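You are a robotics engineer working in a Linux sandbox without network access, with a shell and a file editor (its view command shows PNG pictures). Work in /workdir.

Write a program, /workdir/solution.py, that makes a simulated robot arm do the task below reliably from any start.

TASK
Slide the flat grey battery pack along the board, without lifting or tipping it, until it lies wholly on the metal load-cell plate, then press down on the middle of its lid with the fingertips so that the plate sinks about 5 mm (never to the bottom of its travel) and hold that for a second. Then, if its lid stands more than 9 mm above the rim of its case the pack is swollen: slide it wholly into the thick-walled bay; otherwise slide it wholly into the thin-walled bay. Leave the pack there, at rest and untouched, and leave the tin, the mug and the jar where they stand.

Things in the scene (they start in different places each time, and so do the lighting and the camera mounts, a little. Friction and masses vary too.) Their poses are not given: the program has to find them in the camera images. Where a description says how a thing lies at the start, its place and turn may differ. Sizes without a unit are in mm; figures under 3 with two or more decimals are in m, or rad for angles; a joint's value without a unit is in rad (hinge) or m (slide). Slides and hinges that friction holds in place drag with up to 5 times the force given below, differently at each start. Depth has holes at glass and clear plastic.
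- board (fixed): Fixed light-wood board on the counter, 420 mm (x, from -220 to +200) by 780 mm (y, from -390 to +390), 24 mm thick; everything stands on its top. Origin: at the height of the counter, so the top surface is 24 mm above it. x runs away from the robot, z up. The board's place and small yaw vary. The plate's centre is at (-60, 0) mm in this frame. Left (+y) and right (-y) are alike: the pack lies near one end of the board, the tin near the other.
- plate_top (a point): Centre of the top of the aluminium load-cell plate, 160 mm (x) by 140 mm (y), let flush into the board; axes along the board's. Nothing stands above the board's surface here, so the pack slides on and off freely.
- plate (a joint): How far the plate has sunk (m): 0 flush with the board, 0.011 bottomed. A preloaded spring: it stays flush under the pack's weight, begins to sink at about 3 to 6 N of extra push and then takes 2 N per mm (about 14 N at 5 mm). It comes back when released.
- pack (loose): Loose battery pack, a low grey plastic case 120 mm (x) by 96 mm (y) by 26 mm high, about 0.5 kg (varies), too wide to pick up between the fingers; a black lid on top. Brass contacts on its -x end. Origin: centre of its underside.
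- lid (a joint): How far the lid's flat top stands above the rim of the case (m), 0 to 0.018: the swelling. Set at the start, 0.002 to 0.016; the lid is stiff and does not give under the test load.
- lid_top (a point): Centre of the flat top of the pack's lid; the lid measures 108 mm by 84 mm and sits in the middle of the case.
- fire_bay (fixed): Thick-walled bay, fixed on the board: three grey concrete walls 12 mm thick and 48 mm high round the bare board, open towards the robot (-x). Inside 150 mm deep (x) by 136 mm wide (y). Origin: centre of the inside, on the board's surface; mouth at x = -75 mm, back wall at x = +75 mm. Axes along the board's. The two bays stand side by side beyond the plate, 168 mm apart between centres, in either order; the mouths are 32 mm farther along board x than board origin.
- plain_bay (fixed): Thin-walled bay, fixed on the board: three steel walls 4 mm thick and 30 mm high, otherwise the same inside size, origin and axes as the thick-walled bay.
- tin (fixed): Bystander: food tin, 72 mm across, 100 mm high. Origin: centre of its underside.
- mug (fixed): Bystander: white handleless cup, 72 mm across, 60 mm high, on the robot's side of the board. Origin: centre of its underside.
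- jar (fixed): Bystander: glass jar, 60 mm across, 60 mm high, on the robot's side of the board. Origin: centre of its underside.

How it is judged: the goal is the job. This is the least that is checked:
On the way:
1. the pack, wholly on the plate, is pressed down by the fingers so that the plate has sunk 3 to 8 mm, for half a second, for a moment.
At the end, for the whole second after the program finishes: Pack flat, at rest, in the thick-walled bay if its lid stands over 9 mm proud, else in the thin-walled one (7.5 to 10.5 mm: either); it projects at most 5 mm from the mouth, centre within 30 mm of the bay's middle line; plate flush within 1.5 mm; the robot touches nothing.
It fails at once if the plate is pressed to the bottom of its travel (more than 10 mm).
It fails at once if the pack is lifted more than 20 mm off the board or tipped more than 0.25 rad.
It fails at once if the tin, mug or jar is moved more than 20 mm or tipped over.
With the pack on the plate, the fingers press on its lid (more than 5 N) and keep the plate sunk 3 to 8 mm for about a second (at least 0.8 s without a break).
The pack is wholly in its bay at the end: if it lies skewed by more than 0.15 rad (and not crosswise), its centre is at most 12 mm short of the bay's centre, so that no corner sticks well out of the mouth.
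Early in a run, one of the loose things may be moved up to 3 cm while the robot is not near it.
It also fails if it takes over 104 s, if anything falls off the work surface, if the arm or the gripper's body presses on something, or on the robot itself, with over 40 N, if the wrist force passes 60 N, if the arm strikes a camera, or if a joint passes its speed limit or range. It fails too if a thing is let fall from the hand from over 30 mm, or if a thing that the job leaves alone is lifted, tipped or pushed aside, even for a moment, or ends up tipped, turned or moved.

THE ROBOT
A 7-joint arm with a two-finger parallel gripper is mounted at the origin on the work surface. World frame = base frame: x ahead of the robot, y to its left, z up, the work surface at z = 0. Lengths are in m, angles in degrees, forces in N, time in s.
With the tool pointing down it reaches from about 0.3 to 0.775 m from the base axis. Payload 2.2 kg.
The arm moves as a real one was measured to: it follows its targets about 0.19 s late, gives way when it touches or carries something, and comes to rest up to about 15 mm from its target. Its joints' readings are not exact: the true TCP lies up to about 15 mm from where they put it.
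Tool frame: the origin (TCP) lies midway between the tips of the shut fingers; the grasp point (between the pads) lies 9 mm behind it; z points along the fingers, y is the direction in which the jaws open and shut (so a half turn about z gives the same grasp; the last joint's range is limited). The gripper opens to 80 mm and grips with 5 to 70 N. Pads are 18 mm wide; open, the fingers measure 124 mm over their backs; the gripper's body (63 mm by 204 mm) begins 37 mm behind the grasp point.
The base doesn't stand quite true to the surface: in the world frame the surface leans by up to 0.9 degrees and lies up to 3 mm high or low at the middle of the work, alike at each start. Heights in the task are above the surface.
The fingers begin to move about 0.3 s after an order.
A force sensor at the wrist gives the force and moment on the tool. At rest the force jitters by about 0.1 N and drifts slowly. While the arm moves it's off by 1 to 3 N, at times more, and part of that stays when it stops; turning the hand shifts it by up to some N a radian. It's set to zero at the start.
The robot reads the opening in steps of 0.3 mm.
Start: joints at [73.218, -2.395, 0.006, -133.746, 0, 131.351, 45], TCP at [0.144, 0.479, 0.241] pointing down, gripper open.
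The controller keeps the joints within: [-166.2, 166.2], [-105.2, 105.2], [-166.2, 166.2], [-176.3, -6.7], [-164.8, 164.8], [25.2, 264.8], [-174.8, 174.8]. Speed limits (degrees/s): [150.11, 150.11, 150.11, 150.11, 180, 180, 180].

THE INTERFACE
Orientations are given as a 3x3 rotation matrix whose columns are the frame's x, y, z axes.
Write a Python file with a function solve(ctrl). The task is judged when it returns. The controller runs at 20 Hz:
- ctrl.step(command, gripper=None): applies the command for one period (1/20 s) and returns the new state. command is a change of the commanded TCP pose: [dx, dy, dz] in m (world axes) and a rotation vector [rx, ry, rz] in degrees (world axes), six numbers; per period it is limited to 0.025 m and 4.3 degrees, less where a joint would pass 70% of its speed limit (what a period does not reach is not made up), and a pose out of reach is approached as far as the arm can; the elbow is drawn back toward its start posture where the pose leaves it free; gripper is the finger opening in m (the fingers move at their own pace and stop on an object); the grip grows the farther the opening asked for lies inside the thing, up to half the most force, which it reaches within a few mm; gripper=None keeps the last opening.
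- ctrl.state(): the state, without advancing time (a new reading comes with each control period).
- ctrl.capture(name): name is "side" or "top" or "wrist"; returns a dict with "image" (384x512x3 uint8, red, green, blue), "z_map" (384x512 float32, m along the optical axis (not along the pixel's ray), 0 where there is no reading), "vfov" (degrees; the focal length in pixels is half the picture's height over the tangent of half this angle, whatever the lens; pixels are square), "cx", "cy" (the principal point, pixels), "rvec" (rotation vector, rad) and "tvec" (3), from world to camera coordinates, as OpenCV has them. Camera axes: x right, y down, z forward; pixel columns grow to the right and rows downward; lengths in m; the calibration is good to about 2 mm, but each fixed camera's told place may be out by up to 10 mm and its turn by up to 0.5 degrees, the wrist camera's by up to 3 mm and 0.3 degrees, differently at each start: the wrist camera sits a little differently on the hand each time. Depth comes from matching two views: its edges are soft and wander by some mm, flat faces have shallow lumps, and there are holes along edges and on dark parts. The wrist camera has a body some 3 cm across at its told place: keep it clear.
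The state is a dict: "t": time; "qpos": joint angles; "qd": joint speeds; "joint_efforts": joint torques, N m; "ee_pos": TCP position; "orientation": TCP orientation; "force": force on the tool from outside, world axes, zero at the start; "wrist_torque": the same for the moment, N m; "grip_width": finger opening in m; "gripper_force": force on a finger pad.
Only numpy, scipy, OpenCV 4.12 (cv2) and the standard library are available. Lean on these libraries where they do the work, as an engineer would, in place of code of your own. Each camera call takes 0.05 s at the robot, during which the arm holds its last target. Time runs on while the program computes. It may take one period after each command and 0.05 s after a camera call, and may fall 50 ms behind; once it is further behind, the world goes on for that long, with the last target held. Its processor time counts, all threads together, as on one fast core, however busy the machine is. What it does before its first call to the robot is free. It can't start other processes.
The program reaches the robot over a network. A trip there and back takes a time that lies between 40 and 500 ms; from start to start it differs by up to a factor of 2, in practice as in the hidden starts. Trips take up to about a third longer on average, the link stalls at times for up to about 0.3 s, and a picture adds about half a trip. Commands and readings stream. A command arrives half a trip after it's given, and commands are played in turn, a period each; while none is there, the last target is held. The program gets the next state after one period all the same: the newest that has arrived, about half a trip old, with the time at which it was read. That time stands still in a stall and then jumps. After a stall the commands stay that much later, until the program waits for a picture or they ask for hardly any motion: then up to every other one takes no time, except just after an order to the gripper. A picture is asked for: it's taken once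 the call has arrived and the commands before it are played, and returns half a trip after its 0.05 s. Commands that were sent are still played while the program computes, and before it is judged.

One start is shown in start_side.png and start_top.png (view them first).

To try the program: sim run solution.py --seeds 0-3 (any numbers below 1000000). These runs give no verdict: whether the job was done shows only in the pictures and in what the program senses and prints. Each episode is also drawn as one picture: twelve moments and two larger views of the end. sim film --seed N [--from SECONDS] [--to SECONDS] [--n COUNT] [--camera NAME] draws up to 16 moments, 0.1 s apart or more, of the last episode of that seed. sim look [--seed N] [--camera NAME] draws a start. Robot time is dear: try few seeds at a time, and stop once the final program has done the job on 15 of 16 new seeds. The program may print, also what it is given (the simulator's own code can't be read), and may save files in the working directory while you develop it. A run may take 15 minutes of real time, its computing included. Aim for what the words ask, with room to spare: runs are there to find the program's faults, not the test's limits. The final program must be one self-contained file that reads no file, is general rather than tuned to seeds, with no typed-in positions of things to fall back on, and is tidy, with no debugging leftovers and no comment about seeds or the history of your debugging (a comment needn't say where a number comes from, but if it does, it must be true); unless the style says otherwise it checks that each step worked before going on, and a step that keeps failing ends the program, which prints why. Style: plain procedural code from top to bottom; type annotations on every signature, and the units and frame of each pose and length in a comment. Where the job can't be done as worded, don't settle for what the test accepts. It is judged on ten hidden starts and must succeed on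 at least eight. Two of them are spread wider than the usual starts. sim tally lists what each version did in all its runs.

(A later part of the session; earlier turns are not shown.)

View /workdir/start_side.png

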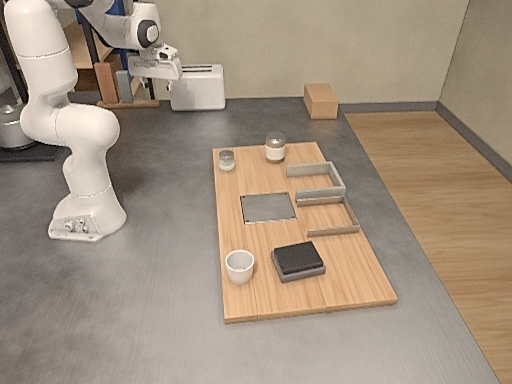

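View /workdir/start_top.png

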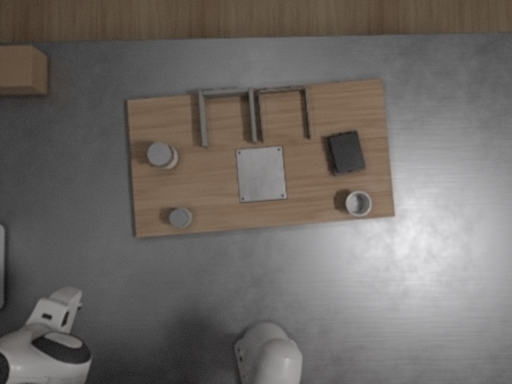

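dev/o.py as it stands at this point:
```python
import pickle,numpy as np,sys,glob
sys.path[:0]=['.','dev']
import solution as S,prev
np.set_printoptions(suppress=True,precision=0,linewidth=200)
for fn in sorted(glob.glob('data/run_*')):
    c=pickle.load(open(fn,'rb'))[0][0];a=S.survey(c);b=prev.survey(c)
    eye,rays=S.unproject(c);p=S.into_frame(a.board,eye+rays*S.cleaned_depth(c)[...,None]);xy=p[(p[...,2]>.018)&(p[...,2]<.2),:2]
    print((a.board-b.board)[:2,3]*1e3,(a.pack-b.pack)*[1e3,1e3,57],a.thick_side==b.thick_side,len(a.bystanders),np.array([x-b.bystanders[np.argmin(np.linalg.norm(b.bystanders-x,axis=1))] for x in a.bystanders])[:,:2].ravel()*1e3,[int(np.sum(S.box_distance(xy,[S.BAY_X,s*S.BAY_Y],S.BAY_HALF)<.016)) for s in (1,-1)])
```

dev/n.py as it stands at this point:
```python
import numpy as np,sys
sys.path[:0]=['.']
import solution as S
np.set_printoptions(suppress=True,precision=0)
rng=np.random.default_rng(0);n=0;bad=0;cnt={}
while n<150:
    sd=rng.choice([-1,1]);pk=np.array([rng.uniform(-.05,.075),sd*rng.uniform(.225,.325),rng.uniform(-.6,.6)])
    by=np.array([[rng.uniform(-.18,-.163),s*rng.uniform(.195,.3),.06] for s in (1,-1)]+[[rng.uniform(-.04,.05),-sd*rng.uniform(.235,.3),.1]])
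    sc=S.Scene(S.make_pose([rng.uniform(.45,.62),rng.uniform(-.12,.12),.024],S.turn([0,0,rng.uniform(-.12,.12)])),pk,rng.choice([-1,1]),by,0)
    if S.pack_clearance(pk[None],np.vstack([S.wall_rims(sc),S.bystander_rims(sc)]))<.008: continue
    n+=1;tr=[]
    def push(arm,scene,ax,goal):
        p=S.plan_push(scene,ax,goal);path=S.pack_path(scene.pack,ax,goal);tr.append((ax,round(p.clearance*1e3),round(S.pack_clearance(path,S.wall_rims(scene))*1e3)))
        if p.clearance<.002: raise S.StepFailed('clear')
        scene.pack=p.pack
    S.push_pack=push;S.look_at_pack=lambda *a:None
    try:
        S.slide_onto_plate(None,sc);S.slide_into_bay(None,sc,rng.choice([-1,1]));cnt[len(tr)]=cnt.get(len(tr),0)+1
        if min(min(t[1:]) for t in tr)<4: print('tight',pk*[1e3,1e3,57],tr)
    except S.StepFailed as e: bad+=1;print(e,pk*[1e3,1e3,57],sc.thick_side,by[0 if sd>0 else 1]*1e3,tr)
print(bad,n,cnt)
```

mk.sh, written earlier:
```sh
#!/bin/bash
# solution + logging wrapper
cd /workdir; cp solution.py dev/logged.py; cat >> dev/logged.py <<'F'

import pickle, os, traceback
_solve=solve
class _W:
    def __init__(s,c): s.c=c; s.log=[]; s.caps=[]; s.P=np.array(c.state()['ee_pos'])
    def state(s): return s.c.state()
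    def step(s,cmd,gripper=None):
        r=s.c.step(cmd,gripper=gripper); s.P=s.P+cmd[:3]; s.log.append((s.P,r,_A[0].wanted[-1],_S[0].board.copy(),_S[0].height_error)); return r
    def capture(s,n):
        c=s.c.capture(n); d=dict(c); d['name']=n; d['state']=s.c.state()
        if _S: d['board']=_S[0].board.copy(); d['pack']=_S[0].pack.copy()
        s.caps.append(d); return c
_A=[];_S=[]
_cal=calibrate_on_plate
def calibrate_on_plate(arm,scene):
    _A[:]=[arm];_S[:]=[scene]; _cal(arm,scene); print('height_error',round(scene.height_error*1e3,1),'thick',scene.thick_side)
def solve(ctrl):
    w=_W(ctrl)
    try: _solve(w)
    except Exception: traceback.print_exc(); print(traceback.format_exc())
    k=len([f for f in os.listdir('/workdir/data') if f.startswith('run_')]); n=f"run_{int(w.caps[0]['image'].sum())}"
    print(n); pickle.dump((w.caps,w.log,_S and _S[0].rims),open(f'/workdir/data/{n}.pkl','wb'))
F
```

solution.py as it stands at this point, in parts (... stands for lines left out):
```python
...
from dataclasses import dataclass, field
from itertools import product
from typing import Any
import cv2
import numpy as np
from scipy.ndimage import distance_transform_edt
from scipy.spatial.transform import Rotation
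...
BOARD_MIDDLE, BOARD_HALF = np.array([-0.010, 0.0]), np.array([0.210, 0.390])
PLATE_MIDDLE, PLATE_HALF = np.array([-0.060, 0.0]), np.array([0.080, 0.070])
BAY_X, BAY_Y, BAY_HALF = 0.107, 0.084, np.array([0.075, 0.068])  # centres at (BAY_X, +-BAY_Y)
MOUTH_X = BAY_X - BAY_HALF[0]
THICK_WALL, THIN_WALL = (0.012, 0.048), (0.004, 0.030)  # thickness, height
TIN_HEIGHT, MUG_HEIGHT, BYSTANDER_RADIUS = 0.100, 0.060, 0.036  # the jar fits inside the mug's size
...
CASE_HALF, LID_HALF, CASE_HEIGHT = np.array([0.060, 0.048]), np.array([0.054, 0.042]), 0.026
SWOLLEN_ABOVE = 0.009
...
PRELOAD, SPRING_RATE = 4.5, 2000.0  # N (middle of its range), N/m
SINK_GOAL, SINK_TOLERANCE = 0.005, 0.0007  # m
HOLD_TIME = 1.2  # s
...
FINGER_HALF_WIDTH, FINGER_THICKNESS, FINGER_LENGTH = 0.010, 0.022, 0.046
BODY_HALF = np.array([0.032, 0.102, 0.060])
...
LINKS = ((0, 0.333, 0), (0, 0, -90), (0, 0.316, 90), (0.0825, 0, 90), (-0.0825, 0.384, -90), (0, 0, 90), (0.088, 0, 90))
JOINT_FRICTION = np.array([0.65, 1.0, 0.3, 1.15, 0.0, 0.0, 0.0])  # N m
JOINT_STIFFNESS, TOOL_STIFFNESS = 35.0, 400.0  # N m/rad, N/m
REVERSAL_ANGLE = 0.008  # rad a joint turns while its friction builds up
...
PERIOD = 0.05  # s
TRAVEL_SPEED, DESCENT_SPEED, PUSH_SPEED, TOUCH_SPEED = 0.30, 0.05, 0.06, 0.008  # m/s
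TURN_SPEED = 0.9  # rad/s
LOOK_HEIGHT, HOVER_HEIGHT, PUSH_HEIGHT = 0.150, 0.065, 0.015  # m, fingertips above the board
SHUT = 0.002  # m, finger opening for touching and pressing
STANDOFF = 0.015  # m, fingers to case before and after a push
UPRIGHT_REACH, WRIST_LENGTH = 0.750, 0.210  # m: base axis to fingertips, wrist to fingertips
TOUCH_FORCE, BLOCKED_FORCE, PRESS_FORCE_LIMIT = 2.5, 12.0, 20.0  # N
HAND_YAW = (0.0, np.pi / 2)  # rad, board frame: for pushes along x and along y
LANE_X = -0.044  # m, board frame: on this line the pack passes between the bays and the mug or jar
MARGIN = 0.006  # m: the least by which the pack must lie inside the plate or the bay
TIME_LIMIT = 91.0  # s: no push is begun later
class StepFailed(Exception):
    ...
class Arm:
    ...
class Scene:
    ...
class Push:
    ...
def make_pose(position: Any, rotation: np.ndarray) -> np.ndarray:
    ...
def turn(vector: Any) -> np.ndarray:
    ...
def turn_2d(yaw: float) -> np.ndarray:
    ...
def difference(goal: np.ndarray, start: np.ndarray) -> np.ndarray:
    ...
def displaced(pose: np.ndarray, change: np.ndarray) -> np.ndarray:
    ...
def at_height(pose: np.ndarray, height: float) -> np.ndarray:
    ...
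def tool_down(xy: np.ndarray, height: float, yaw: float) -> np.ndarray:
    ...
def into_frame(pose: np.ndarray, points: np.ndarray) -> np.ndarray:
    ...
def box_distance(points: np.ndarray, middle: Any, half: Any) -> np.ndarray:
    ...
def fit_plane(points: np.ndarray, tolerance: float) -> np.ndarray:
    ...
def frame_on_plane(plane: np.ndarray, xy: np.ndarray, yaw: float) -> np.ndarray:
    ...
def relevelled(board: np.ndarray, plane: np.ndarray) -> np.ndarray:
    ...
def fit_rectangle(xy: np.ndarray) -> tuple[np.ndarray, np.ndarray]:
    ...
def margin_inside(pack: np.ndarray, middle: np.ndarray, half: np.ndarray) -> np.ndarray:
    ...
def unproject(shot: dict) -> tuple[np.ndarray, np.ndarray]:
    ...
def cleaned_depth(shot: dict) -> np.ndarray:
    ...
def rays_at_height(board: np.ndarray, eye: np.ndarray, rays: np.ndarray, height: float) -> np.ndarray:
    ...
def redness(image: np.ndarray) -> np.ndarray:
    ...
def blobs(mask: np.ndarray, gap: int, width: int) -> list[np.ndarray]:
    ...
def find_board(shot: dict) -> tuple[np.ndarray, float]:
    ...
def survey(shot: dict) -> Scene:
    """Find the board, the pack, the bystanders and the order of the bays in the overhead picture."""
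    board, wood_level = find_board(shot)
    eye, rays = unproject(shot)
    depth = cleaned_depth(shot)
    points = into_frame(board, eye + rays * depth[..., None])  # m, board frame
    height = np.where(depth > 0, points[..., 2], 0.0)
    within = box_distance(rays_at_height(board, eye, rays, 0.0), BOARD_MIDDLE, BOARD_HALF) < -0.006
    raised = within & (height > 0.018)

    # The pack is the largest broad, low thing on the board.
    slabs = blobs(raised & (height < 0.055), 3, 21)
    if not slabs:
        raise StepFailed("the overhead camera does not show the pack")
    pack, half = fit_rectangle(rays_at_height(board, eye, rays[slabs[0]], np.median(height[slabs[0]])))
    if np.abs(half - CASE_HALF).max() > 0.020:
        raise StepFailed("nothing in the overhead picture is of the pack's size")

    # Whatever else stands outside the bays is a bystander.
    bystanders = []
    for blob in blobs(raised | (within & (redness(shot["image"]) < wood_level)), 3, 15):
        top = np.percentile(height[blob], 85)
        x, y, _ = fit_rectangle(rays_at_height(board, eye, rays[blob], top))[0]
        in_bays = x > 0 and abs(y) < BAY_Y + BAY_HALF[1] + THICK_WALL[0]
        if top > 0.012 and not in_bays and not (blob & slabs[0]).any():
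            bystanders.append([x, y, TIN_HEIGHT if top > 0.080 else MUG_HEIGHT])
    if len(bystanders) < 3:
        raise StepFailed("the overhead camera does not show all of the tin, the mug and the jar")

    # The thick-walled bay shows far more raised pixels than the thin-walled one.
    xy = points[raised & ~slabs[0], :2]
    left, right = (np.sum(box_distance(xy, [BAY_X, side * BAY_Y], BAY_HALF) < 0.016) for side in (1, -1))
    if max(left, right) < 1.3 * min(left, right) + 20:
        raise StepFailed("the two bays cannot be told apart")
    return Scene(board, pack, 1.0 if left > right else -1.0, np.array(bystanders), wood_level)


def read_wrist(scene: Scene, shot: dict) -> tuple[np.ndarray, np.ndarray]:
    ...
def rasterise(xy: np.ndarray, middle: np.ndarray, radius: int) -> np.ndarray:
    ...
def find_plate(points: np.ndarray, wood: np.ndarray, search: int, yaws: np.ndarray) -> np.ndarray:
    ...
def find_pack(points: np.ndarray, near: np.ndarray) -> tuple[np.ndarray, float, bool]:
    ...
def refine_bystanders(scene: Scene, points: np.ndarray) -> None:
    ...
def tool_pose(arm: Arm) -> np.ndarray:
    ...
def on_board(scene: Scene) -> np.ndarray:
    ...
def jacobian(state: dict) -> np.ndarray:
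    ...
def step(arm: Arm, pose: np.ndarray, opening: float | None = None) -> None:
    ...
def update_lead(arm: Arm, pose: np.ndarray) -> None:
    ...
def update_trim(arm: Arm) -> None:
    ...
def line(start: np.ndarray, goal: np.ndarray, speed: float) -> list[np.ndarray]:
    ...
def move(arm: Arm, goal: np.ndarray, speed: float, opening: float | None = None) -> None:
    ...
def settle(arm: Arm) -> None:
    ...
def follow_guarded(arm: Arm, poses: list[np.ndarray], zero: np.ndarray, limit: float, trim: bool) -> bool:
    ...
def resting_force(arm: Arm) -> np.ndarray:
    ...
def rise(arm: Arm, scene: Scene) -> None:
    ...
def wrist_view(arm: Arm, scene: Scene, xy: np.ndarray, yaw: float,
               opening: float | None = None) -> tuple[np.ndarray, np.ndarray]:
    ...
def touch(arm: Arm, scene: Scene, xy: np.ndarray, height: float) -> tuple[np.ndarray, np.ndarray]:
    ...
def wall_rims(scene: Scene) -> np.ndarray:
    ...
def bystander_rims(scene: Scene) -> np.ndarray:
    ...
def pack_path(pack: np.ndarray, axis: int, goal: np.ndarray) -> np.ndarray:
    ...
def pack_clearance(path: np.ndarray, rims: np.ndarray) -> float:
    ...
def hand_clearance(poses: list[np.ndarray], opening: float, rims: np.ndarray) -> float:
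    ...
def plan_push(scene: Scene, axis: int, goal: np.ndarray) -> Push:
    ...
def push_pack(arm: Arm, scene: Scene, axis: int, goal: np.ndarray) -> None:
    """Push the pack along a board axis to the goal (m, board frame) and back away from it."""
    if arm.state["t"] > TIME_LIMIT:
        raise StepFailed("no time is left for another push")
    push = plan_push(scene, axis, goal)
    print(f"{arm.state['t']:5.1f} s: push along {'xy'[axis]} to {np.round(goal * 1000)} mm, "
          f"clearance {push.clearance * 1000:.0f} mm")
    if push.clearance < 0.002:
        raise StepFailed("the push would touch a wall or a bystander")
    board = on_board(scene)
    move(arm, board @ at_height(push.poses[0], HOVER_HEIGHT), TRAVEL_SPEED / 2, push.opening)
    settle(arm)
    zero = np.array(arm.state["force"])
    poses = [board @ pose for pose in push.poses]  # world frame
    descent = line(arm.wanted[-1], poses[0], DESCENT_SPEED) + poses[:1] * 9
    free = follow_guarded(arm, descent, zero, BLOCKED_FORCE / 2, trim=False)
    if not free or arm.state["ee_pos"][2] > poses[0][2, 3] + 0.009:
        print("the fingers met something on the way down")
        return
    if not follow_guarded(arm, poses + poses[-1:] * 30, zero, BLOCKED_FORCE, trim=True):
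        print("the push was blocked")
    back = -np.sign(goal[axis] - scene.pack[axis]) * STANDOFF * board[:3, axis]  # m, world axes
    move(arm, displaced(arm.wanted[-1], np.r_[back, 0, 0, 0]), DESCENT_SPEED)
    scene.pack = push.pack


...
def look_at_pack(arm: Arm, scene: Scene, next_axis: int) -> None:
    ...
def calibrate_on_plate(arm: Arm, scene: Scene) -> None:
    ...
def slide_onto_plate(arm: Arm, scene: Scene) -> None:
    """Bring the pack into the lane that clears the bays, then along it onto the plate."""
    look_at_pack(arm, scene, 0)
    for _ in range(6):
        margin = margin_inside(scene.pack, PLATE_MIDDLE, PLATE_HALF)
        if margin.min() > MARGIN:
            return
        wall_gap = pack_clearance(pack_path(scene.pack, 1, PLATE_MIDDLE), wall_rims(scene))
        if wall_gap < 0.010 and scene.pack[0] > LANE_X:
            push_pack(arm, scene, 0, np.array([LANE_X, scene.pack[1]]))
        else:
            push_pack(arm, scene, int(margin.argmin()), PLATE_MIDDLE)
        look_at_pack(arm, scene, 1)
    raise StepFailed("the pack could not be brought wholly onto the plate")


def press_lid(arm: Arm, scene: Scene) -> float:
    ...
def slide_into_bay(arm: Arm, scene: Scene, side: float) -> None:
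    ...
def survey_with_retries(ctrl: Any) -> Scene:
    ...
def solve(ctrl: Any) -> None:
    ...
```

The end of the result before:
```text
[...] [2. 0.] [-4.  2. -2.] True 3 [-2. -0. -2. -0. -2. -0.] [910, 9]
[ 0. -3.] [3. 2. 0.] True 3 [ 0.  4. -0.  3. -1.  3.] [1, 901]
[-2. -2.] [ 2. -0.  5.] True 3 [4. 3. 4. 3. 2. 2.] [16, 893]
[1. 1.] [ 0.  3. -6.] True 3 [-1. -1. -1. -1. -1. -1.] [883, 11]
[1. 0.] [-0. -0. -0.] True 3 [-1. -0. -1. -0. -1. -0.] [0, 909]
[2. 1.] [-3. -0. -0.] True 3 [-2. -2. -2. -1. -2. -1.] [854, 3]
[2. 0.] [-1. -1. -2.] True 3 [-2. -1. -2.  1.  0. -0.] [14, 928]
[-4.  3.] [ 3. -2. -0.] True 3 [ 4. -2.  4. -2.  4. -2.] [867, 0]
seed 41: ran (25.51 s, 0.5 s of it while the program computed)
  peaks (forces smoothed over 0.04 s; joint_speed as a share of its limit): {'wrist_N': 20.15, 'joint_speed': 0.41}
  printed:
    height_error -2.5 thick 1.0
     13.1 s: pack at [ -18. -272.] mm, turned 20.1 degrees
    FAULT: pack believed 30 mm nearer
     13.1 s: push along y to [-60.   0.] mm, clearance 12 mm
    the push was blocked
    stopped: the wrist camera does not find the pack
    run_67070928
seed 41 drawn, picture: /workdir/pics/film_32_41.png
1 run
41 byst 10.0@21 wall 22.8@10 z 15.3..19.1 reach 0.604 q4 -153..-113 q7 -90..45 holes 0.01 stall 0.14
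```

```bash
cd /workdir; cat > dev/edit6.py <<'E'
s=open('solution.py').read()
def rep(a,b):
    global s
    assert s.count(a)==1,(s.count(a),a)
    s=s.replace(a,b)
rep('''    back = -np.sign''','''    shortfall = into_frame(board, arm.wanted[-1][:3, 3]) - push.poses[-1][:3, 3]  # m, board frame
    back = -np.sign''')
rep("    scene.pack = push.pack\n","    scene.pack = push.pack + np.r_[shortfall[:2], 0.0]\n")
rep('''        if wall_gap < 0.010 and scene.pack[0] > LANE_X:
''','''        off_lane = scene.pack[0] - LANE_X  # m towards the bays
        if abs(scene.pack[1]) > PLATE_HALF[1] and off_lane > (0.012 if wall_gap > 0.010 else 0.0):
''')
rep('''    # Whatever else stands outside the bays is a bystander.
    bystanders = []
''','''    # Whatever else stands outside the bays is a bystander.  The plate, unless glare spoils its
    # outline, places the board frame more exactly than the board's edges do.
    bystanders, shift = [], np.zeros(3)  # m, board frame
''')
rep('''        x, y, _ = fit_rectangle(rays_at_height(board, eye, rays[blob], top))[0]
''','''        (x, y, _), half = fit_rectangle(rays_at_height(board, eye, rays[blob], top))
''')
rep('''TIN_HEIGHT if top > 0.080 else MUG_HEIGHT])
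''','''TIN_HEIGHT if top > 0.080 else MUG_HEIGHT])
        elif np.abs(np.r_[half - PLATE_HALF, [x, y] - PLATE_MIDDLE]).max() < 0.010:
            shift[:2] = rays_at_height(board, eye, rays[blob], 0.0).mean(axis=0) - PLATE_MIDDLE
''')
rep('''    return Scene(board, pack, 1.0 if left > right else -1.0, np.array(bystanders), wood_level)
''','''    thick_side = 1.0 if left > right else -1.0
    return Scene(board @ make_pose(shift, np.eye(3)), pack - shift, thick_side, bystanders - shift, wood_level)
''')
open('solution.py','w').write(s)
E
python3 dev/edit6.py; python3 dev/o.py 2>&1 | head -8; python3 dev/n.py; dev/mk.sh; tail -n 9 dev/fault.py > dev/f_tail; cat dev/logged.py dev/f_tail > dev/fault.py; sed -i 's/scene.pack+\[-0.030,0,0\]; print(.FAULT: pack believed 30 mm nearer.)/scene.pack+[-0.030,0,0]*np.array(axis==0) if False else scene.pack/' dev/fault.py; cat >> dev/fault.py <<'E'
_pp2=push_pack
def push_pack(arm,scene,axis,goal):
    if _n[0]==0: scene.pack=scene.pack+[-0.030,0,0]; goal=goal+[-0.02,0]; print('FAULT: pack believed 30 mm nearer')
    _pp2(arm,scene,axis,goal)
E
sim run dev/fault.py --seeds 41 > o.txt; cat o.txt; python3 dev/st.py o.txt
```

```text
[0. 0.] [0. 2. 1.] True 3 [-1. -0. -0.  1. -2.  1.] [5, 901]
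[0. 0.] [ 1.  1. -0.] True 3 [-0. -1.  0. -0.  0.  0.] [0, 913]
[0. 0.] [1. 1. 0.] True 3 [ 1.  2. -0.  1. -1.  0.] [935, 12]
[0. 0.] [-1.  1.  0.] True 3 [ 0. -0. -1.  0. -0.  0.] [938, 0]
[0. 0.] [1. 0. 6.] True 3 [-1.  2.  0. -0. -0. -2.] [920, 0]
[0. 0.] [ 1.  2. -1.] True 3 [-2. -1.  0.  0.  2.  1.] [12, 999]
[0. 0.] [ 2.  2. -2.] True 3 [ 0. -0. -1. -0. -0. -0.] [49, 884]
[0. 0.] [-1.  0. -4.] True 3 [ 0.  0.  0. -0. -2.  3.] [879, 0]
clear [-16. 229. -33.] 1 [-166.  291.   60.] [(0, 0, 16)]
clear [  -8. -226.   30.] 1 [-164. -271.   60.] [(0, -2, 9)]
2 150 {4: 129, 3: 19}
seed 41: ran (75.42 s, 1.04 s of it while the program computed)
  peaks (forces smoothed over 0.04 s; joint_speed as a share of its limit): {'wrist_N': 14.42, 'joint_speed': 0.46}
  printed:
    height_error -2.5 thick 1.0
     13.1 s: pack at [ -19. -272.] mm, turned 20.0 degrees
    FAULT: pack believed 30 mm nearer
     13.1 s: push along x to [ -64. -272.] mm, clearance 16 mm
    the fingers met something on the way down
     18.1 s: pack at [ -24. -271.] mm, turned 18.4 degrees
     18.1 s: push along x to [ -44. -271.] mm, clearance 31 mm
     27.2 s: pack at [ -44. -270.] mm, turned 7.9 degrees
    FAULT: push 30 mm short
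     27.2 s: push along y to [-60. -30.] mm, clearance 13 mm
     38.0 s: pack at [-56. -20.] mm, turned 0.0 degrees
     38.0 s: push along y to [-60.   0.] mm, clearance 32 mm
     45.2 s: pack at [-61.  -4.] mm, turned 0.0 degrees
     52.9 s: held the lid down 4.8 mm with 14.0 N
    lid 14.2 mm proud by sight, 14.2 mm by touch: thick-walled bay
     54.1 s: pack at [-61.  -4.] mm, turned 0.0 degrees
     54.1 s: push along y to [-60.  84.] mm, clearance 13 mm
     63.7 s: pack at [-60.  85.] mm, turned 0.0 degrees
     63.7 s: push along x to [109.  84.] mm, clearance 13 mm
     73.7 s: pack at [113.  83.] mm, turned 0.0 degrees
    done: the pack lies wholly in its bay
    run_67070928
seed 41 drawn, picture: /workdir/pics/film_33_41.png
1 run
41 byst 12.8@32 wall 9.0@59 z 9.7..18.9 reach 0.652 q4 -156..-105 q7 -81..60 holes 0.01 stall 0.15
```

```bash
cd /workdir; awk 'length>120{print FILENAME": "FNR": "length}' solution.py; sed -n 1,105p solution.py; echo ......; sed -n '/^# -* motion/,$p' solution.py
```

```text
solution.py: 542: 122
"""Slide a battery pack onto a load cell, press it, and sort it into a bay by its swelling.

The overhead camera gives the layout.  The pack is then moved in straight pushes with both
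open fingers against one side of its case, and the wrist camera measures it after each push.

Lengths are in m, angles in rad, forces in N and times in s unless a comment says otherwise.
  world frame: the robot's base frame, as the joint readings give it.
  board frame: the task's board frame, raised so that z = 0 is the board's top surface.
  tool frame:  origin at the fingertips, z along the fingers, y along the jaws.
A "pose" is a 4x4 matrix; a "planar pose" is (x, y, yaw).
"""
from dataclasses import dataclass, field
from itertools import product
from typing import Any

import cv2
import numpy as np
from scipy.ndimage import distance_transform_edt
from scipy.spatial.transform import Rotation

# The scene (m, board frame).
BOARD_MIDDLE, BOARD_HALF = np.array([-0.010, 0.0]), np.array([0.210, 0.390])
PLATE_MIDDLE, PLATE_HALF = np.array([-0.060, 0.0]), np.array([0.080, 0.070])
BAY_X, BAY_Y, BAY_HALF = 0.107, 0.084, np.array([0.075, 0.068])  # centres at (BAY_X, +-BAY_Y)
MOUTH_X = BAY_X - BAY_HALF[0]
THICK_WALL, THIN_WALL = (0.012, 0.048), (0.004, 0.030)  # thickness, height
TIN_HEIGHT, MUG_HEIGHT, BYSTANDER_RADIUS = 0.100, 0.060, 0.036  # the jar fits inside the mug's size

# The pack (m, its own frame).
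CASE_HALF, LID_HALF, CASE_HEIGHT = np.array([0.060, 0.048]), np.array([0.054, 0.042]), 0.026
SWOLLEN_ABOVE = 0.009

# The load cell.
PRELOAD, SPRING_RATE = 4.5, 2000.0  # N (middle of its range), N/m
SINK_GOAL, SINK_TOLERANCE = 0.005, 0.0007  # m
HOLD_TIME = 1.2  # s

# The hand (m, tool frame).
FINGER_HALF_WIDTH, FINGER_THICKNESS, FINGER_LENGTH = 0.010, 0.022, 0.046
BODY_HALF = np.array([0.032, 0.102, 0.060])

# The arm: modified Denavit-Hartenberg rows (a in m, d in m, alpha in degrees), and a model of its
# joint friction and stiffness that predicts how far it trails its target.
LINKS = ((0, 0.333, 0), (0, 0, -90), (0, 0.316, 90), (0.0825, 0, 90), (-0.0825, 0.384, -90), (0, 0, 90), (0.088, 0, 90))
JOINT_FRICTION = np.array([0.65, 1.0, 0.3, 1.15, 0.0, 0.0, 0.0])  # N m
JOINT_STIFFNESS, TOOL_STIFFNESS = 35.0, 400.0  # N m/rad, N/m
REVERSAL_ANGLE = 0.008  # rad a joint turns while its friction builds up

# Motion.
PERIOD = 0.05  # s
TRAVEL_SPEED, DESCENT_SPEED, PUSH_SPEED, TOUCH_SPEED = 0.30, 0.05, 0.06, 0.008  # m/s
TURN_SPEED = 0.9  # rad/s
LOOK_HEIGHT, HOVER_HEIGHT, PUSH_HEIGHT = 0.150, 0.065, 0.015  # m, fingertips above the board
SHUT = 0.002  # m, finger opening for touching and pressing
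STANDOFF = 0.015  # m, fingers to case before and after a push
UPRIGHT_REACH, WRIST_LENGTH = 0.750, 0.210  # m: base axis to fingertips, wrist to fingertips
TOUCH_FORCE, BLOCKED_FORCE, PRESS_FORCE_LIMIT = 2.5, 12.0, 20.0  # N
HAND_YAW = (0.0, np.pi / 2)  # rad, board frame: for pushes along x and along y
LANE_X = -0.044  # m, board frame: on this line the pack passes between the bays and the mug or jar
MARGIN = 0.006  # m: the least by which the pack must lie inside the plate or the bay
TIME_LIMIT = 91.0  # s: no push is begun later


class StepFailed(Exception):
    """A step of the job did not work; the message says why."""


@dataclass
class Arm:
    ctrl: Any
    state: dict  # the newest reading
    wanted: list  # the last few wanted tool poses, world frame, newest last
    sent: np.ndarray  # the tool pose last commanded, world frame
    trim: np.ndarray  # shift (m) and turn (rad) that cancel the error seen while pushing, world axes
    lead: np.ndarray  # shift (m) that offsets the joints' friction, world axes
    drag: np.ndarray  # per joint, the signed share of its friction now acting (-1 to 1)


@dataclass
class Scene:
    board: np.ndarray  # pose of the board frame in the world frame
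    pack: np.ndarray  # planar pose of the pack, board frame
    thick_side: float  # sign of the thick-walled bay's y, board frame
    bystanders: np.ndarray  # per row the centre of the top of the tin, mug or jar, m, board frame
    wood_level: float  # redness above which a pixel shows wood
    ground: list = field(default_factory=list)  # board points from each wrist view, m, world frame
    lid_heights: list = field(default_factory=list)  # lid above board in each wrist view, m
    touched: np.ndarray | None = None  # where the fingertips met the bare plate, m, world frame


@dataclass
class Push:
    poses: list  # tool poses, board frame, from the standoff to the end of the push
    opening: float  # m
    pack: np.ndarray  # planar pose expected of the pack afterwards, board frame
    clearance: float  # m, least gap of the hand to walls and bystanders, and of the pack to bystanders


# ---------------------------------------------------------------- geometry

def make_pose(position: Any, rotation: np.ndarray) -> np.ndarray:
    """Pose from a position (m) and a rotation matrix in the same frame."""
    pose = np.eye(4)
    pose[:3, :3], pose[:3, 3] = rotation, position
    return pose
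......
# ---------------------------------------------------------------- motion

def tool_pose(arm: Arm) -> np.ndarray:
    """The tool's pose as last read, world frame."""
    return make_pose(arm.state["ee_pos"], arm.state["orientation"])


def on_board(scene: Scene) -> np.ndarray:
    """World pose of the board frame as the fingertips meet it."""
    error = 0.0 if scene.touched is None else into_frame(scene.board, scene.touched)[2]  # m
    return at_height(scene.board, scene.board[2, 3] + error)


def jacobian(state: dict) -> np.ndarray:
    """The tool's shift (m) and turn (rad) along the world axes per rad of each joint."""
    link, columns = np.eye(4), []
    for (a, d, alpha), angle in zip(LINKS, np.radians(state["qpos"])):
        link = link @ make_pose([a, 0, 0], turn([np.radians(alpha), 0, 0])) @ make_pose([0, 0, d], turn([0, 0, angle]))
        columns.append(np.r_[np.cross(link[:3, 2], state["ee_pos"] - link[:3, 3]), link[:3, 2]])
    return np.transpose(columns)


def step(arm: Arm, pose: np.ndarray, opening: float | None = None) -> None:
    """Command a tool pose (world frame), corrected by the lead and the trim, and a finger opening (m)."""
    arm.wanted = arm.wanted[-16:] + [pose]
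    target = displaced(pose, arm.trim + np.r_[arm.lead, 0, 0, 0])
    change = difference(target, arm.sent)
    arm.state = arm.ctrl.step(np.r_[change[:3], np.degrees(change[3:])], gripper=opening)
    arm.sent = target


def update_lead(arm: Arm, pose: np.ndarray) -> None:
    """Set the lead that offsets the joints' friction as the tool goes on to the pose (world frame)."""
    matrix = jacobian(arm.state)
    joint_turns = np.linalg.pinv(matrix) @ difference(pose, arm.wanted[-1])  # rad
    arm.drag = np.clip(arm.drag + joint_turns / REVERSAL_ANGLE, -1, 1)
    stiffness = JOINT_STIFFNESS * np.eye(7) + TOOL_STIFFNESS * matrix[:3].T @ matrix[:3]
    arm.lead = matrix[:3] @ np.linalg.solve(stiffness, JOINT_FRICTION * arm.drag)


def update_trim(arm: Arm) -> None:
    """Integrate the tracking error, taken to the nearest recent pose so that delay does not count."""
    now = tool_pose(arm)
    nearest = min(arm.wanted[:-3] or arm.wanted, key=lambda past: np.linalg.norm(past[:3, 3] - now[:3, 3]))
    limit = np.repeat([0.015, 0.04], 3)  # m, rad
    arm.trim = np.clip(arm.trim + 0.06 * difference(nearest, now), -limit, limit)


def line(start: np.ndarray, goal: np.ndarray, speed: float) -> list[np.ndarray]:
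    """One pose per period on an eased straight line at a mean speed (m/s), in the poses' frame."""
    change = difference(goal, start)
    duration = max(np.linalg.norm(change[:3]) / speed, np.linalg.norm(change[3:]) / TURN_SPEED, 0.3)
    shares = np.linspace(0, 1, int(np.ceil(duration / PERIOD)) + 1)[1:]
    return [displaced(start, change * share ** 2 * (3 - 2 * share)) for share in shares]


def move(arm: Arm, goal: np.ndarray, speed: float, opening: float | None = None) -> None:
    """Move the tool through free space to a pose (world frame) at a speed (m/s); opening in m."""
    for pose in line(arm.wanted[-1], goal, speed):
        arm.trim = 0.8 * arm.trim
        update_lead(arm, pose)
        step(arm, pose, opening)
        opening = None


def settle(arm: Arm) -> None:
    """Wait for the arm to come to rest."""
    for count in range(30):
        step(arm, arm.wanted[-1])
        if count >= 8 and np.abs(arm.state["qd"]).max() < 2.0:  # degrees/s
            return


def follow_guarded(arm: Arm, poses: list[np.ndarray], zero: np.ndarray, limit: float, trim: bool) -> bool:
    """Follow tool poses (world frame); stop and give False if the force less zero passes the limit (N)."""
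    over, read_at = 0, None
    for pose in poses:
        if trim and arm.state["t"] != read_at:
            update_trim(arm)
        read_at = arm.state["t"]
        update_lead(arm, pose)
        step(arm, pose)
        over = over + 1 if np.linalg.norm(arm.state["force"] - zero) > limit else 0
        if over >= 2:
            arm.wanted = [make_pose(arm.state["ee_pos"], pose[:3, :3])]
            return False
    return True


def resting_force(arm: Arm) -> np.ndarray:
    """The force sensor's reading (N, world axes) with the tool at rest and free."""
    readings = []
    for _ in range(4):
        step(arm, arm.wanted[-1])
        readings.append(arm.state["force"])
    return np.mean(readings, axis=0)


def rise(arm: Arm, scene: Scene) -> None:
    """Lift the fingertips straight up, clear of the pack and the walls."""
    pose = np.linalg.inv(on_board(scene)) @ arm.wanted[-1]  # board frame
    if pose[2, 3] < HOVER_HEIGHT:
        move(arm, on_board(scene) @ at_height(pose, HOVER_HEIGHT + 0.010), TRAVEL_SPEED / 2)


def wrist_view(arm: Arm, scene: Scene, xy: np.ndarray, yaw: float,
               opening: float | None = None) -> tuple[np.ndarray, np.ndarray]:
    """Look down on xy (m) with the hand's yaw (rad), board frame; gives what read_wrist gives."""
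    rise(arm, scene)
    move(arm, on_board(scene) @ tool_down(xy, LOOK_HEIGHT, yaw), TRAVEL_SPEED, opening)
    settle(arm)
    return read_wrist(scene, arm.ctrl.capture("wrist"))


def touch(arm: Arm, scene: Scene, xy: np.ndarray, height: float) -> tuple[np.ndarray, np.ndarray]:
    """Lower the shut fingertips onto a surface expected at xy and height (m, board frame).

    Gives the tool's position at contact (m, world frame) and the force sensor's zero (N, world axes).
    """
    move(arm, on_board(scene) @ tool_down(xy, height + 0.012, HAND_YAW[1]), 2 * DESCENT_SPEED, SHUT)
    settle(arm)
    zero = resting_force(arm)
    for _ in range(int(0.035 / TOUCH_SPEED / PERIOD)):
        before = arm.state
        step(arm, at_height(arm.wanted[-1], arm.wanted[-1][2, 3] - TOUCH_SPEED * PERIOD))
        pressing = min(before["force"][2], arm.state["force"][2]) - zero[2] > TOUCH_FORCE
        halted = before["ee_pos"][2] - arm.state["ee_pos"][2] < TOUCH_SPEED / 2 * (arm.state["t"] - before["t"])
        if pressing and halted:
            return np.array(arm.state["ee_pos"]), zero
    raise StepFailed("the fingertips met nothing where the camera saw a surface")


# ---------------------------------------------------------------- pushing

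def wall_rims(scene: Scene) -> np.ndarray:
    """Points on the top edges of both bays' walls: m, board frame."""
    rims = []
    for side, (thickness, height) in ((scene.thick_side, THICK_WALL), (-scene.thick_side, THIN_WALL)):
        for grown in (0.0, thickness):
            back, flank = BAY_X + BAY_HALF[0] + grown, BAY_HALF[1] + grown
            corners = np.array([[MOUTH_X, flank, 0], [back, flank, 0], [back, -flank, 0], [MOUTH_X, -flank, 0]])
            rims += [np.linspace(a, b, 12) + [0, side * BAY_Y, height] for a, b in zip(corners, corners[1:])]
    return np.vstack(rims)


def bystander_rims(scene: Scene) -> np.ndarray:
    """Points on the top edges of the tin, the mug and the jar: m, board frame."""
    angles = np.linspace(0, 2 * np.pi, 32, endpoint=False)
    ring = BYSTANDER_RADIUS * np.c_[np.cos(angles), np.sin(angles), np.zeros(len(angles))]
    return np.vstack([top + ring for top in scene.bystanders])


def pack_path(pack: np.ndarray, axis: int, goal: np.ndarray) -> np.ndarray:
    """Planar poses 1 mm apart that take the pack along a board axis to the goal (m, board frame).

    The path squares the pack up and steers it only as sharply as two fingers can without slipping.
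    """
    turn_radius, largest_slip = 0.110, 0.20  # m; rad between the push and the travel
    across, sign = 1 - axis, np.sign(goal[axis] - pack[axis])
    path = [pack.copy()]
    while sign * (goal[axis] - path[-1][axis]) > 0:
        now = path[-1]
        in_lane = axis == 1 and abs(now[1]) > PLATE_HALF[1] + CASE_HALF[1] / 2
        aim = (LANE_X if in_lane else goal[across]) - now[across]
        ahead, aside = sign * turn_2d(now[2])[:, axis], turn_2d(now[2])[:, across]
        slip = np.clip(aim / 0.040 - ahead[across], -largest_slip, largest_slip)
        yaw_change = np.clip(-now[2], -0.001 / turn_radius, 0.001 / turn_radius)
        path.append(now + np.r_[0.001 * (ahead + slip * aside), yaw_change])
    return np.array(path)


def pack_clearance(path: np.ndarray, rims: np.ndarray) -> float:
    """Least gap (m) in plan between the pack at the planar poses and the rim points; board frame."""
    return float(min(box_distance((rims[:, :2] - pose[:2]) @ turn_2d(pose[2]), 0, CASE_HALF).min() for pose in path[::4]))


def hand_clearance(poses: list[np.ndarray], opening: float, rims: np.ndarray) -> float:
    """Least gap (m) between the hand at the tool poses and the rim points, both in the board frame."""
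    points = np.vstack([into_frame(pose, rims) for pose in poses])  # m, tool frame
    points[:, 1] = np.abs(points[:, 1])  # the two fingers mirror each other
    finger_half = np.array([FINGER_HALF_WIDTH, FINGER_THICKNESS / 2, FINGER_LENGTH / 2])
    fingers = box_distance(points, [0, opening / 2 + finger_half[1], -finger_half[2]], finger_half)
    body = box_distance(points, [0, 0, -FINGER_LENGTH - BODY_HALF[2]], BODY_HALF)
    return float(min(fingers.min(), body.min()))


def plan_push(scene: Scene, axis: int, goal: np.ndarray) -> Push:
    """Plan a push along a board axis to the goal (m, board frame), holding the hand clear of things."""
    sign = np.sign(goal[axis] - scene.pack[axis])
    path = pack_path(scene.pack, axis, goal)
    ahead = np.r_[sign * turn_2d(scene.pack[2])[:, axis], 0.0]
    path = np.vstack([path[0] - np.outer(np.arange(STANDOFF, 0, -0.001), ahead), path])
    frames = [make_pose([x, y, 0.0], turn([0, 0, yaw])) for x, y, yaw in path]  # the pack, board frame
    contact = -sign * (CASE_HALF[axis] + FINGER_HALF_WIDTH) * np.eye(2)[axis]  # m, pack frame

    # Near the end of its reach the hand leans so that the fingers point away from the base.
    reach = np.linalg.norm((scene.board @ frames[0] @ np.r_[contact, 0, 1])[:2])
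    lean = np.clip((reach - UPRIGHT_REACH) / WRIST_LENGTH, 0.0, 0.22) if axis == 0 else 0.0

    # Prefer a wide, centred, low, level hand; give that up only as far as it buys clearance.
    rims = np.vstack([wall_rims(scene), bystander_rims(scene)])
    rims = rims[np.linalg.norm(rims[:, None, :2] - path[::20, :2], axis=2).min(axis=1) < 0.2]
    checked = frames[::10] + frames[-1:]
    options = []
    for opening, side, lift, roll in product((0.060, 0.050, 0.038), (0, -1, 1), (0.0, 0.003), (0.0, -0.06, 0.06)):
        offset = side * min(CASE_HALF[1 - axis] - opening / 2 - 0.012, 0.010)  # m along the pushed face
        hold = tool_down(contact + offset * np.eye(2)[1 - axis], PUSH_HEIGHT + lift, HAND_YAW[axis])
        hold = hold @ make_pose(np.zeros(3), turn([roll, lean, 0.0]))  # tool pose, pack frame
        clearance = hand_clearance([frame @ hold for frame in checked], opening, rims)
        merit = min(clearance, 0.012) + 0.15 * (opening - abs(offset)) - 0.3 * lift - 0.015 * abs(roll)
        options.append((merit, clearance, opening, hold))
    _, clearance, opening, hold = max(options, key=lambda option: option[0])
    clearance = min(clearance, pack_clearance(path, bystander_rims(scene)))

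    ramp = np.linspace(0, PUSH_SPEED * PERIOD * 1000, 6)[1:]  # mm per period while speeding up
    cruise = np.full(int(max(len(frames) - 2 * ramp.sum(), 0) / ramp[-1]), ramp[-1])
    progress = np.cumsum(np.r_[0, ramp, cruise, ramp[::-1]])
    picks = np.rint(progress / progress[-1] * (len(frames) - 1)).astype(int)
    return Push([frames[pick] @ hold for pick in picks], opening, path[-1], clearance)


def push_pack(arm: Arm, scene: Scene, axis: int, goal: np.ndarray) -> None:
    """Push the pack along a board axis to the goal (m, board frame) and back away from it."""
    if arm.state["t"] > TIME_LIMIT:
        raise StepFailed("no time is left for another push")
    push = plan_push(scene, axis, goal)
    print(f"{arm.state['t']:5.1f} s: push along {'xy'[axis]} to {np.round(goal * 1000)} mm, "
          f"clearance {push.clearance * 1000:.0f} mm")
    if push.clearance < 0.002:
        raise StepFailed("the push would touch a wall or a bystander")
    board = on_board(scene)
    move(arm, board @ at_height(push.poses[0], HOVER_HEIGHT), TRAVEL_SPEED / 2, push.opening)
    settle(arm)
    zero = np.array(arm.state["force"])
    poses = [board @ pose for pose in push.poses]  # world frame
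    descent = line(arm.wanted[-1], poses[0], DESCENT_SPEED) + poses[:1] * 9
    free = follow_guarded(arm, descent, zero, BLOCKED_FORCE / 2, trim=False)
    if not free or arm.state["ee_pos"][2] > poses[0][2, 3] + 0.009:
        print("the fingers met something on the way down")
        return
    if not follow_guarded(arm, poses + poses[-1:] * 30, zero, BLOCKED_FORCE, trim=True):
        print("the push was blocked")
    shortfall = into_frame(board, arm.wanted[-1][:3, 3]) - push.poses[-1][:3, 3]  # m, board frame
    back = -np.sign(goal[axis] - scene.pack[axis]) * STANDOFF * board[:3, axis]  # m, world axes
    move(arm, displaced(arm.wanted[-1], np.r_[back, 0, 0, 0]), DESCENT_SPEED)
    scene.pack = push.pack + np.r_[shortfall[:2], 0.0]


# ---------------------------------------------------------------- the job

def look_at_pack(arm: Arm, scene: Scene, next_axis: int) -> None:
    """Measure the pack from above, with the hand turned for a push along the next board axis."""
    for _ in range(3):
        points, wood = wrist_view(arm, scene, scene.pack[:2], HAND_YAW[next_axis])
        if np.linalg.norm(scene.pack[:2] - PLATE_MIDDLE) < 0.030:  # the plate's edges are in view
            correction = find_plate(points, wood, 10, np.zeros(1))
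            scene.board, points = scene.board @ correction, into_frame(correction, points)
        scene.pack, lid_height, whole = find_pack(points, scene.pack[:2])
        if whole:
            scene.lid_heights.append(lid_height)
            refine_bystanders(scene, points)
            print(f"{arm.state['t']:5.1f} s: pack at {np.round(scene.pack[:2] * 1000)} mm, "
                  f"turned {np.degrees(scene.pack[2]):.1f} degrees")
            return
    raise StepFailed("the wrist camera does not get a whole view of the pack")


def calibrate_on_plate(arm: Arm, scene: Scene) -> None:
    """Tie the board frame to the arm's readings: x, y and yaw by sight, the height by touch."""
    points, wood = wrist_view(arm, scene, PLATE_MIDDLE, HAND_YAW[1], SHUT)
    scene.board = scene.board @ find_plate(points, wood, 45, np.radians(np.linspace(-3, 3, 25)))
    spot = PLATE_MIDDLE - [0.030, 0.0]  # m, board frame: here the gripper's body clears the bay walls
    scene.touched, _ = touch(arm, scene, spot, 0.0)
    if abs(into_frame(scene.board, scene.touched)[2]) > 0.010:
        raise StepFailed("camera and touch disagree about the height of the plate")


def slide_onto_plate(arm: Arm, scene: Scene) -> None:
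    """Bring the pack into the lane that clears the bays, then along it onto the plate."""
    look_at_pack(arm, scene, 0)
    for _ in range(6):
        margin = margin_inside(scene.pack, PLATE_MIDDLE, PLATE_HALF)
        if margin.min() > MARGIN:
            return
        wall_gap = pack_clearance(pack_path(scene.pack, 1, PLATE_MIDDLE), wall_rims(scene))
        off_lane = scene.pack[0] - LANE_X  # m towards the bays
        if abs(scene.pack[1]) > PLATE_HALF[1] and off_lane > (0.012 if wall_gap > 0.010 else 0.0):
            push_pack(arm, scene, 0, np.array([LANE_X, scene.pack[1]]))
        else:
            push_pack(arm, scene, int(margin.argmin()), PLATE_MIDDLE)
        look_at_pack(arm, scene, 1)
    raise StepFailed("the pack could not be brought wholly onto the plate")


def press_lid(arm: Arm, scene: Scene) -> float:
    """Sink the plate by pressing the middle of the lid and hold it; give the lid's height by touch (m)."""
    contact, zero = touch(arm, scene, scene.pack[:2], np.median(scene.lid_heights))
    held_since = None
    for _ in range(int(12.0 / PERIOD)):
        *sideways, force = arm.state["force"] - zero  # N, world axes
        travel = contact[2] - arm.state["ee_pos"][2]
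        sink = (travel + (force - PRELOAD) / SPRING_RATE) / 2  # m: mean of two independent measures
        if force > PRESS_FORCE_LIMIT or travel > 0.009:
            raise StepFailed(f"the plate does not give as it should: {travel * 1000:.1f} mm at {force:.1f} N")
        if abs(sink - SINK_GOAL) > SINK_TOLERANCE:
            held_since = None
        elif held_since is None:
            held_since = arm.state["t"]
        elif arm.state["t"] - held_since >= HOLD_TIME:
            print(f"{arm.state['t']:5.1f} s: held the lid down {travel * 1000:.1f} mm with {force:.1f} N")
            return float(into_frame(on_board(scene), contact)[2])
        rate = np.clip(4.0 * (SINK_GOAL - sink), -TOUCH_SPEED, TOUCH_SPEED)  # m/s, downward
        give = np.clip(0.002 * np.array(sideways), -TOUCH_SPEED, TOUCH_SPEED)  # m/s, so as not to drag the pack
        step(arm, displaced(arm.wanted[-1], np.r_[give, -rate, 0, 0, 0] * PERIOD))
    raise StepFailed("the plate could not be held at its depth")


def slide_into_bay(arm: Arm, scene: Scene, side: float) -> None:
    """Line the pack up with the bay on that side of y = 0 (board frame), then push it in."""
    bay = np.array([BAY_X, side * BAY_Y])  # m, board frame
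    look_at_pack(arm, scene, 1)
    for _ in range(5):
        margin = margin_inside(scene.pack, bay, BAY_HALF)
        beyond_mouth = margin[0] > MARGIN or scene.pack[0] > BAY_X
        if beyond_mouth and margin.min() > -0.002:
            return
        if margin[1] < MARGIN and scene.pack[0] + CASE_HALF[0] < MOUTH_X + 0.004:
            push_pack(arm, scene, 1, np.array([PLATE_MIDDLE[0], bay[1]]))
        else:
            push_pack(arm, scene, 0, bay + [0.002, 0.0])
        look_at_pack(arm, scene, 0)
    raise StepFailed("the pack could not be brought wholly into its bay")


def survey_with_retries(ctrl: Any) -> Scene:
    """Survey the scene, taking a new overhead picture if one does not make sense."""
    for _ in range(2):
        try:
            return survey(ctrl.capture("top"))
        except StepFailed as reason:
            print(f"looking again: {reason}")
    return survey(ctrl.capture("top"))


def solve(ctrl: Any) -> None:
    """Do the job; if a step keeps failing, lift the hand clear and print why."""
    state = ctrl.state()
    start = make_pose(state["ee_pos"], state["orientation"])  # world frame
    arm = Arm(ctrl, state, [start], start, np.zeros(6), np.zeros(3), np.zeros(7))
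    scene = None
    try:
        scene = survey_with_retries(ctrl)
        calibrate_on_plate(arm, scene)
        slide_onto_plate(arm, scene)
        by_touch = press_lid(arm, scene) - CASE_HEIGHT
        by_sight = np.median(scene.lid_heights) - CASE_HEIGHT
        swollen = (by_sight + by_touch) / 2 > SWOLLEN_ABOVE
        print(f"lid {by_sight * 1000:.1f} mm proud by sight, {by_touch * 1000:.1f} mm by touch: "
              f"{'thick' if swollen else 'thin'}-walled bay")
        slide_into_bay(arm, scene, scene.thick_side if swollen else -scene.thick_side)
        print("done: the pack lies wholly in its bay")
    except StepFailed as reason:
        print(f"stopped: {reason}")
        if scene is not None:
            rise(arm, scene)
            settle(arm)
```

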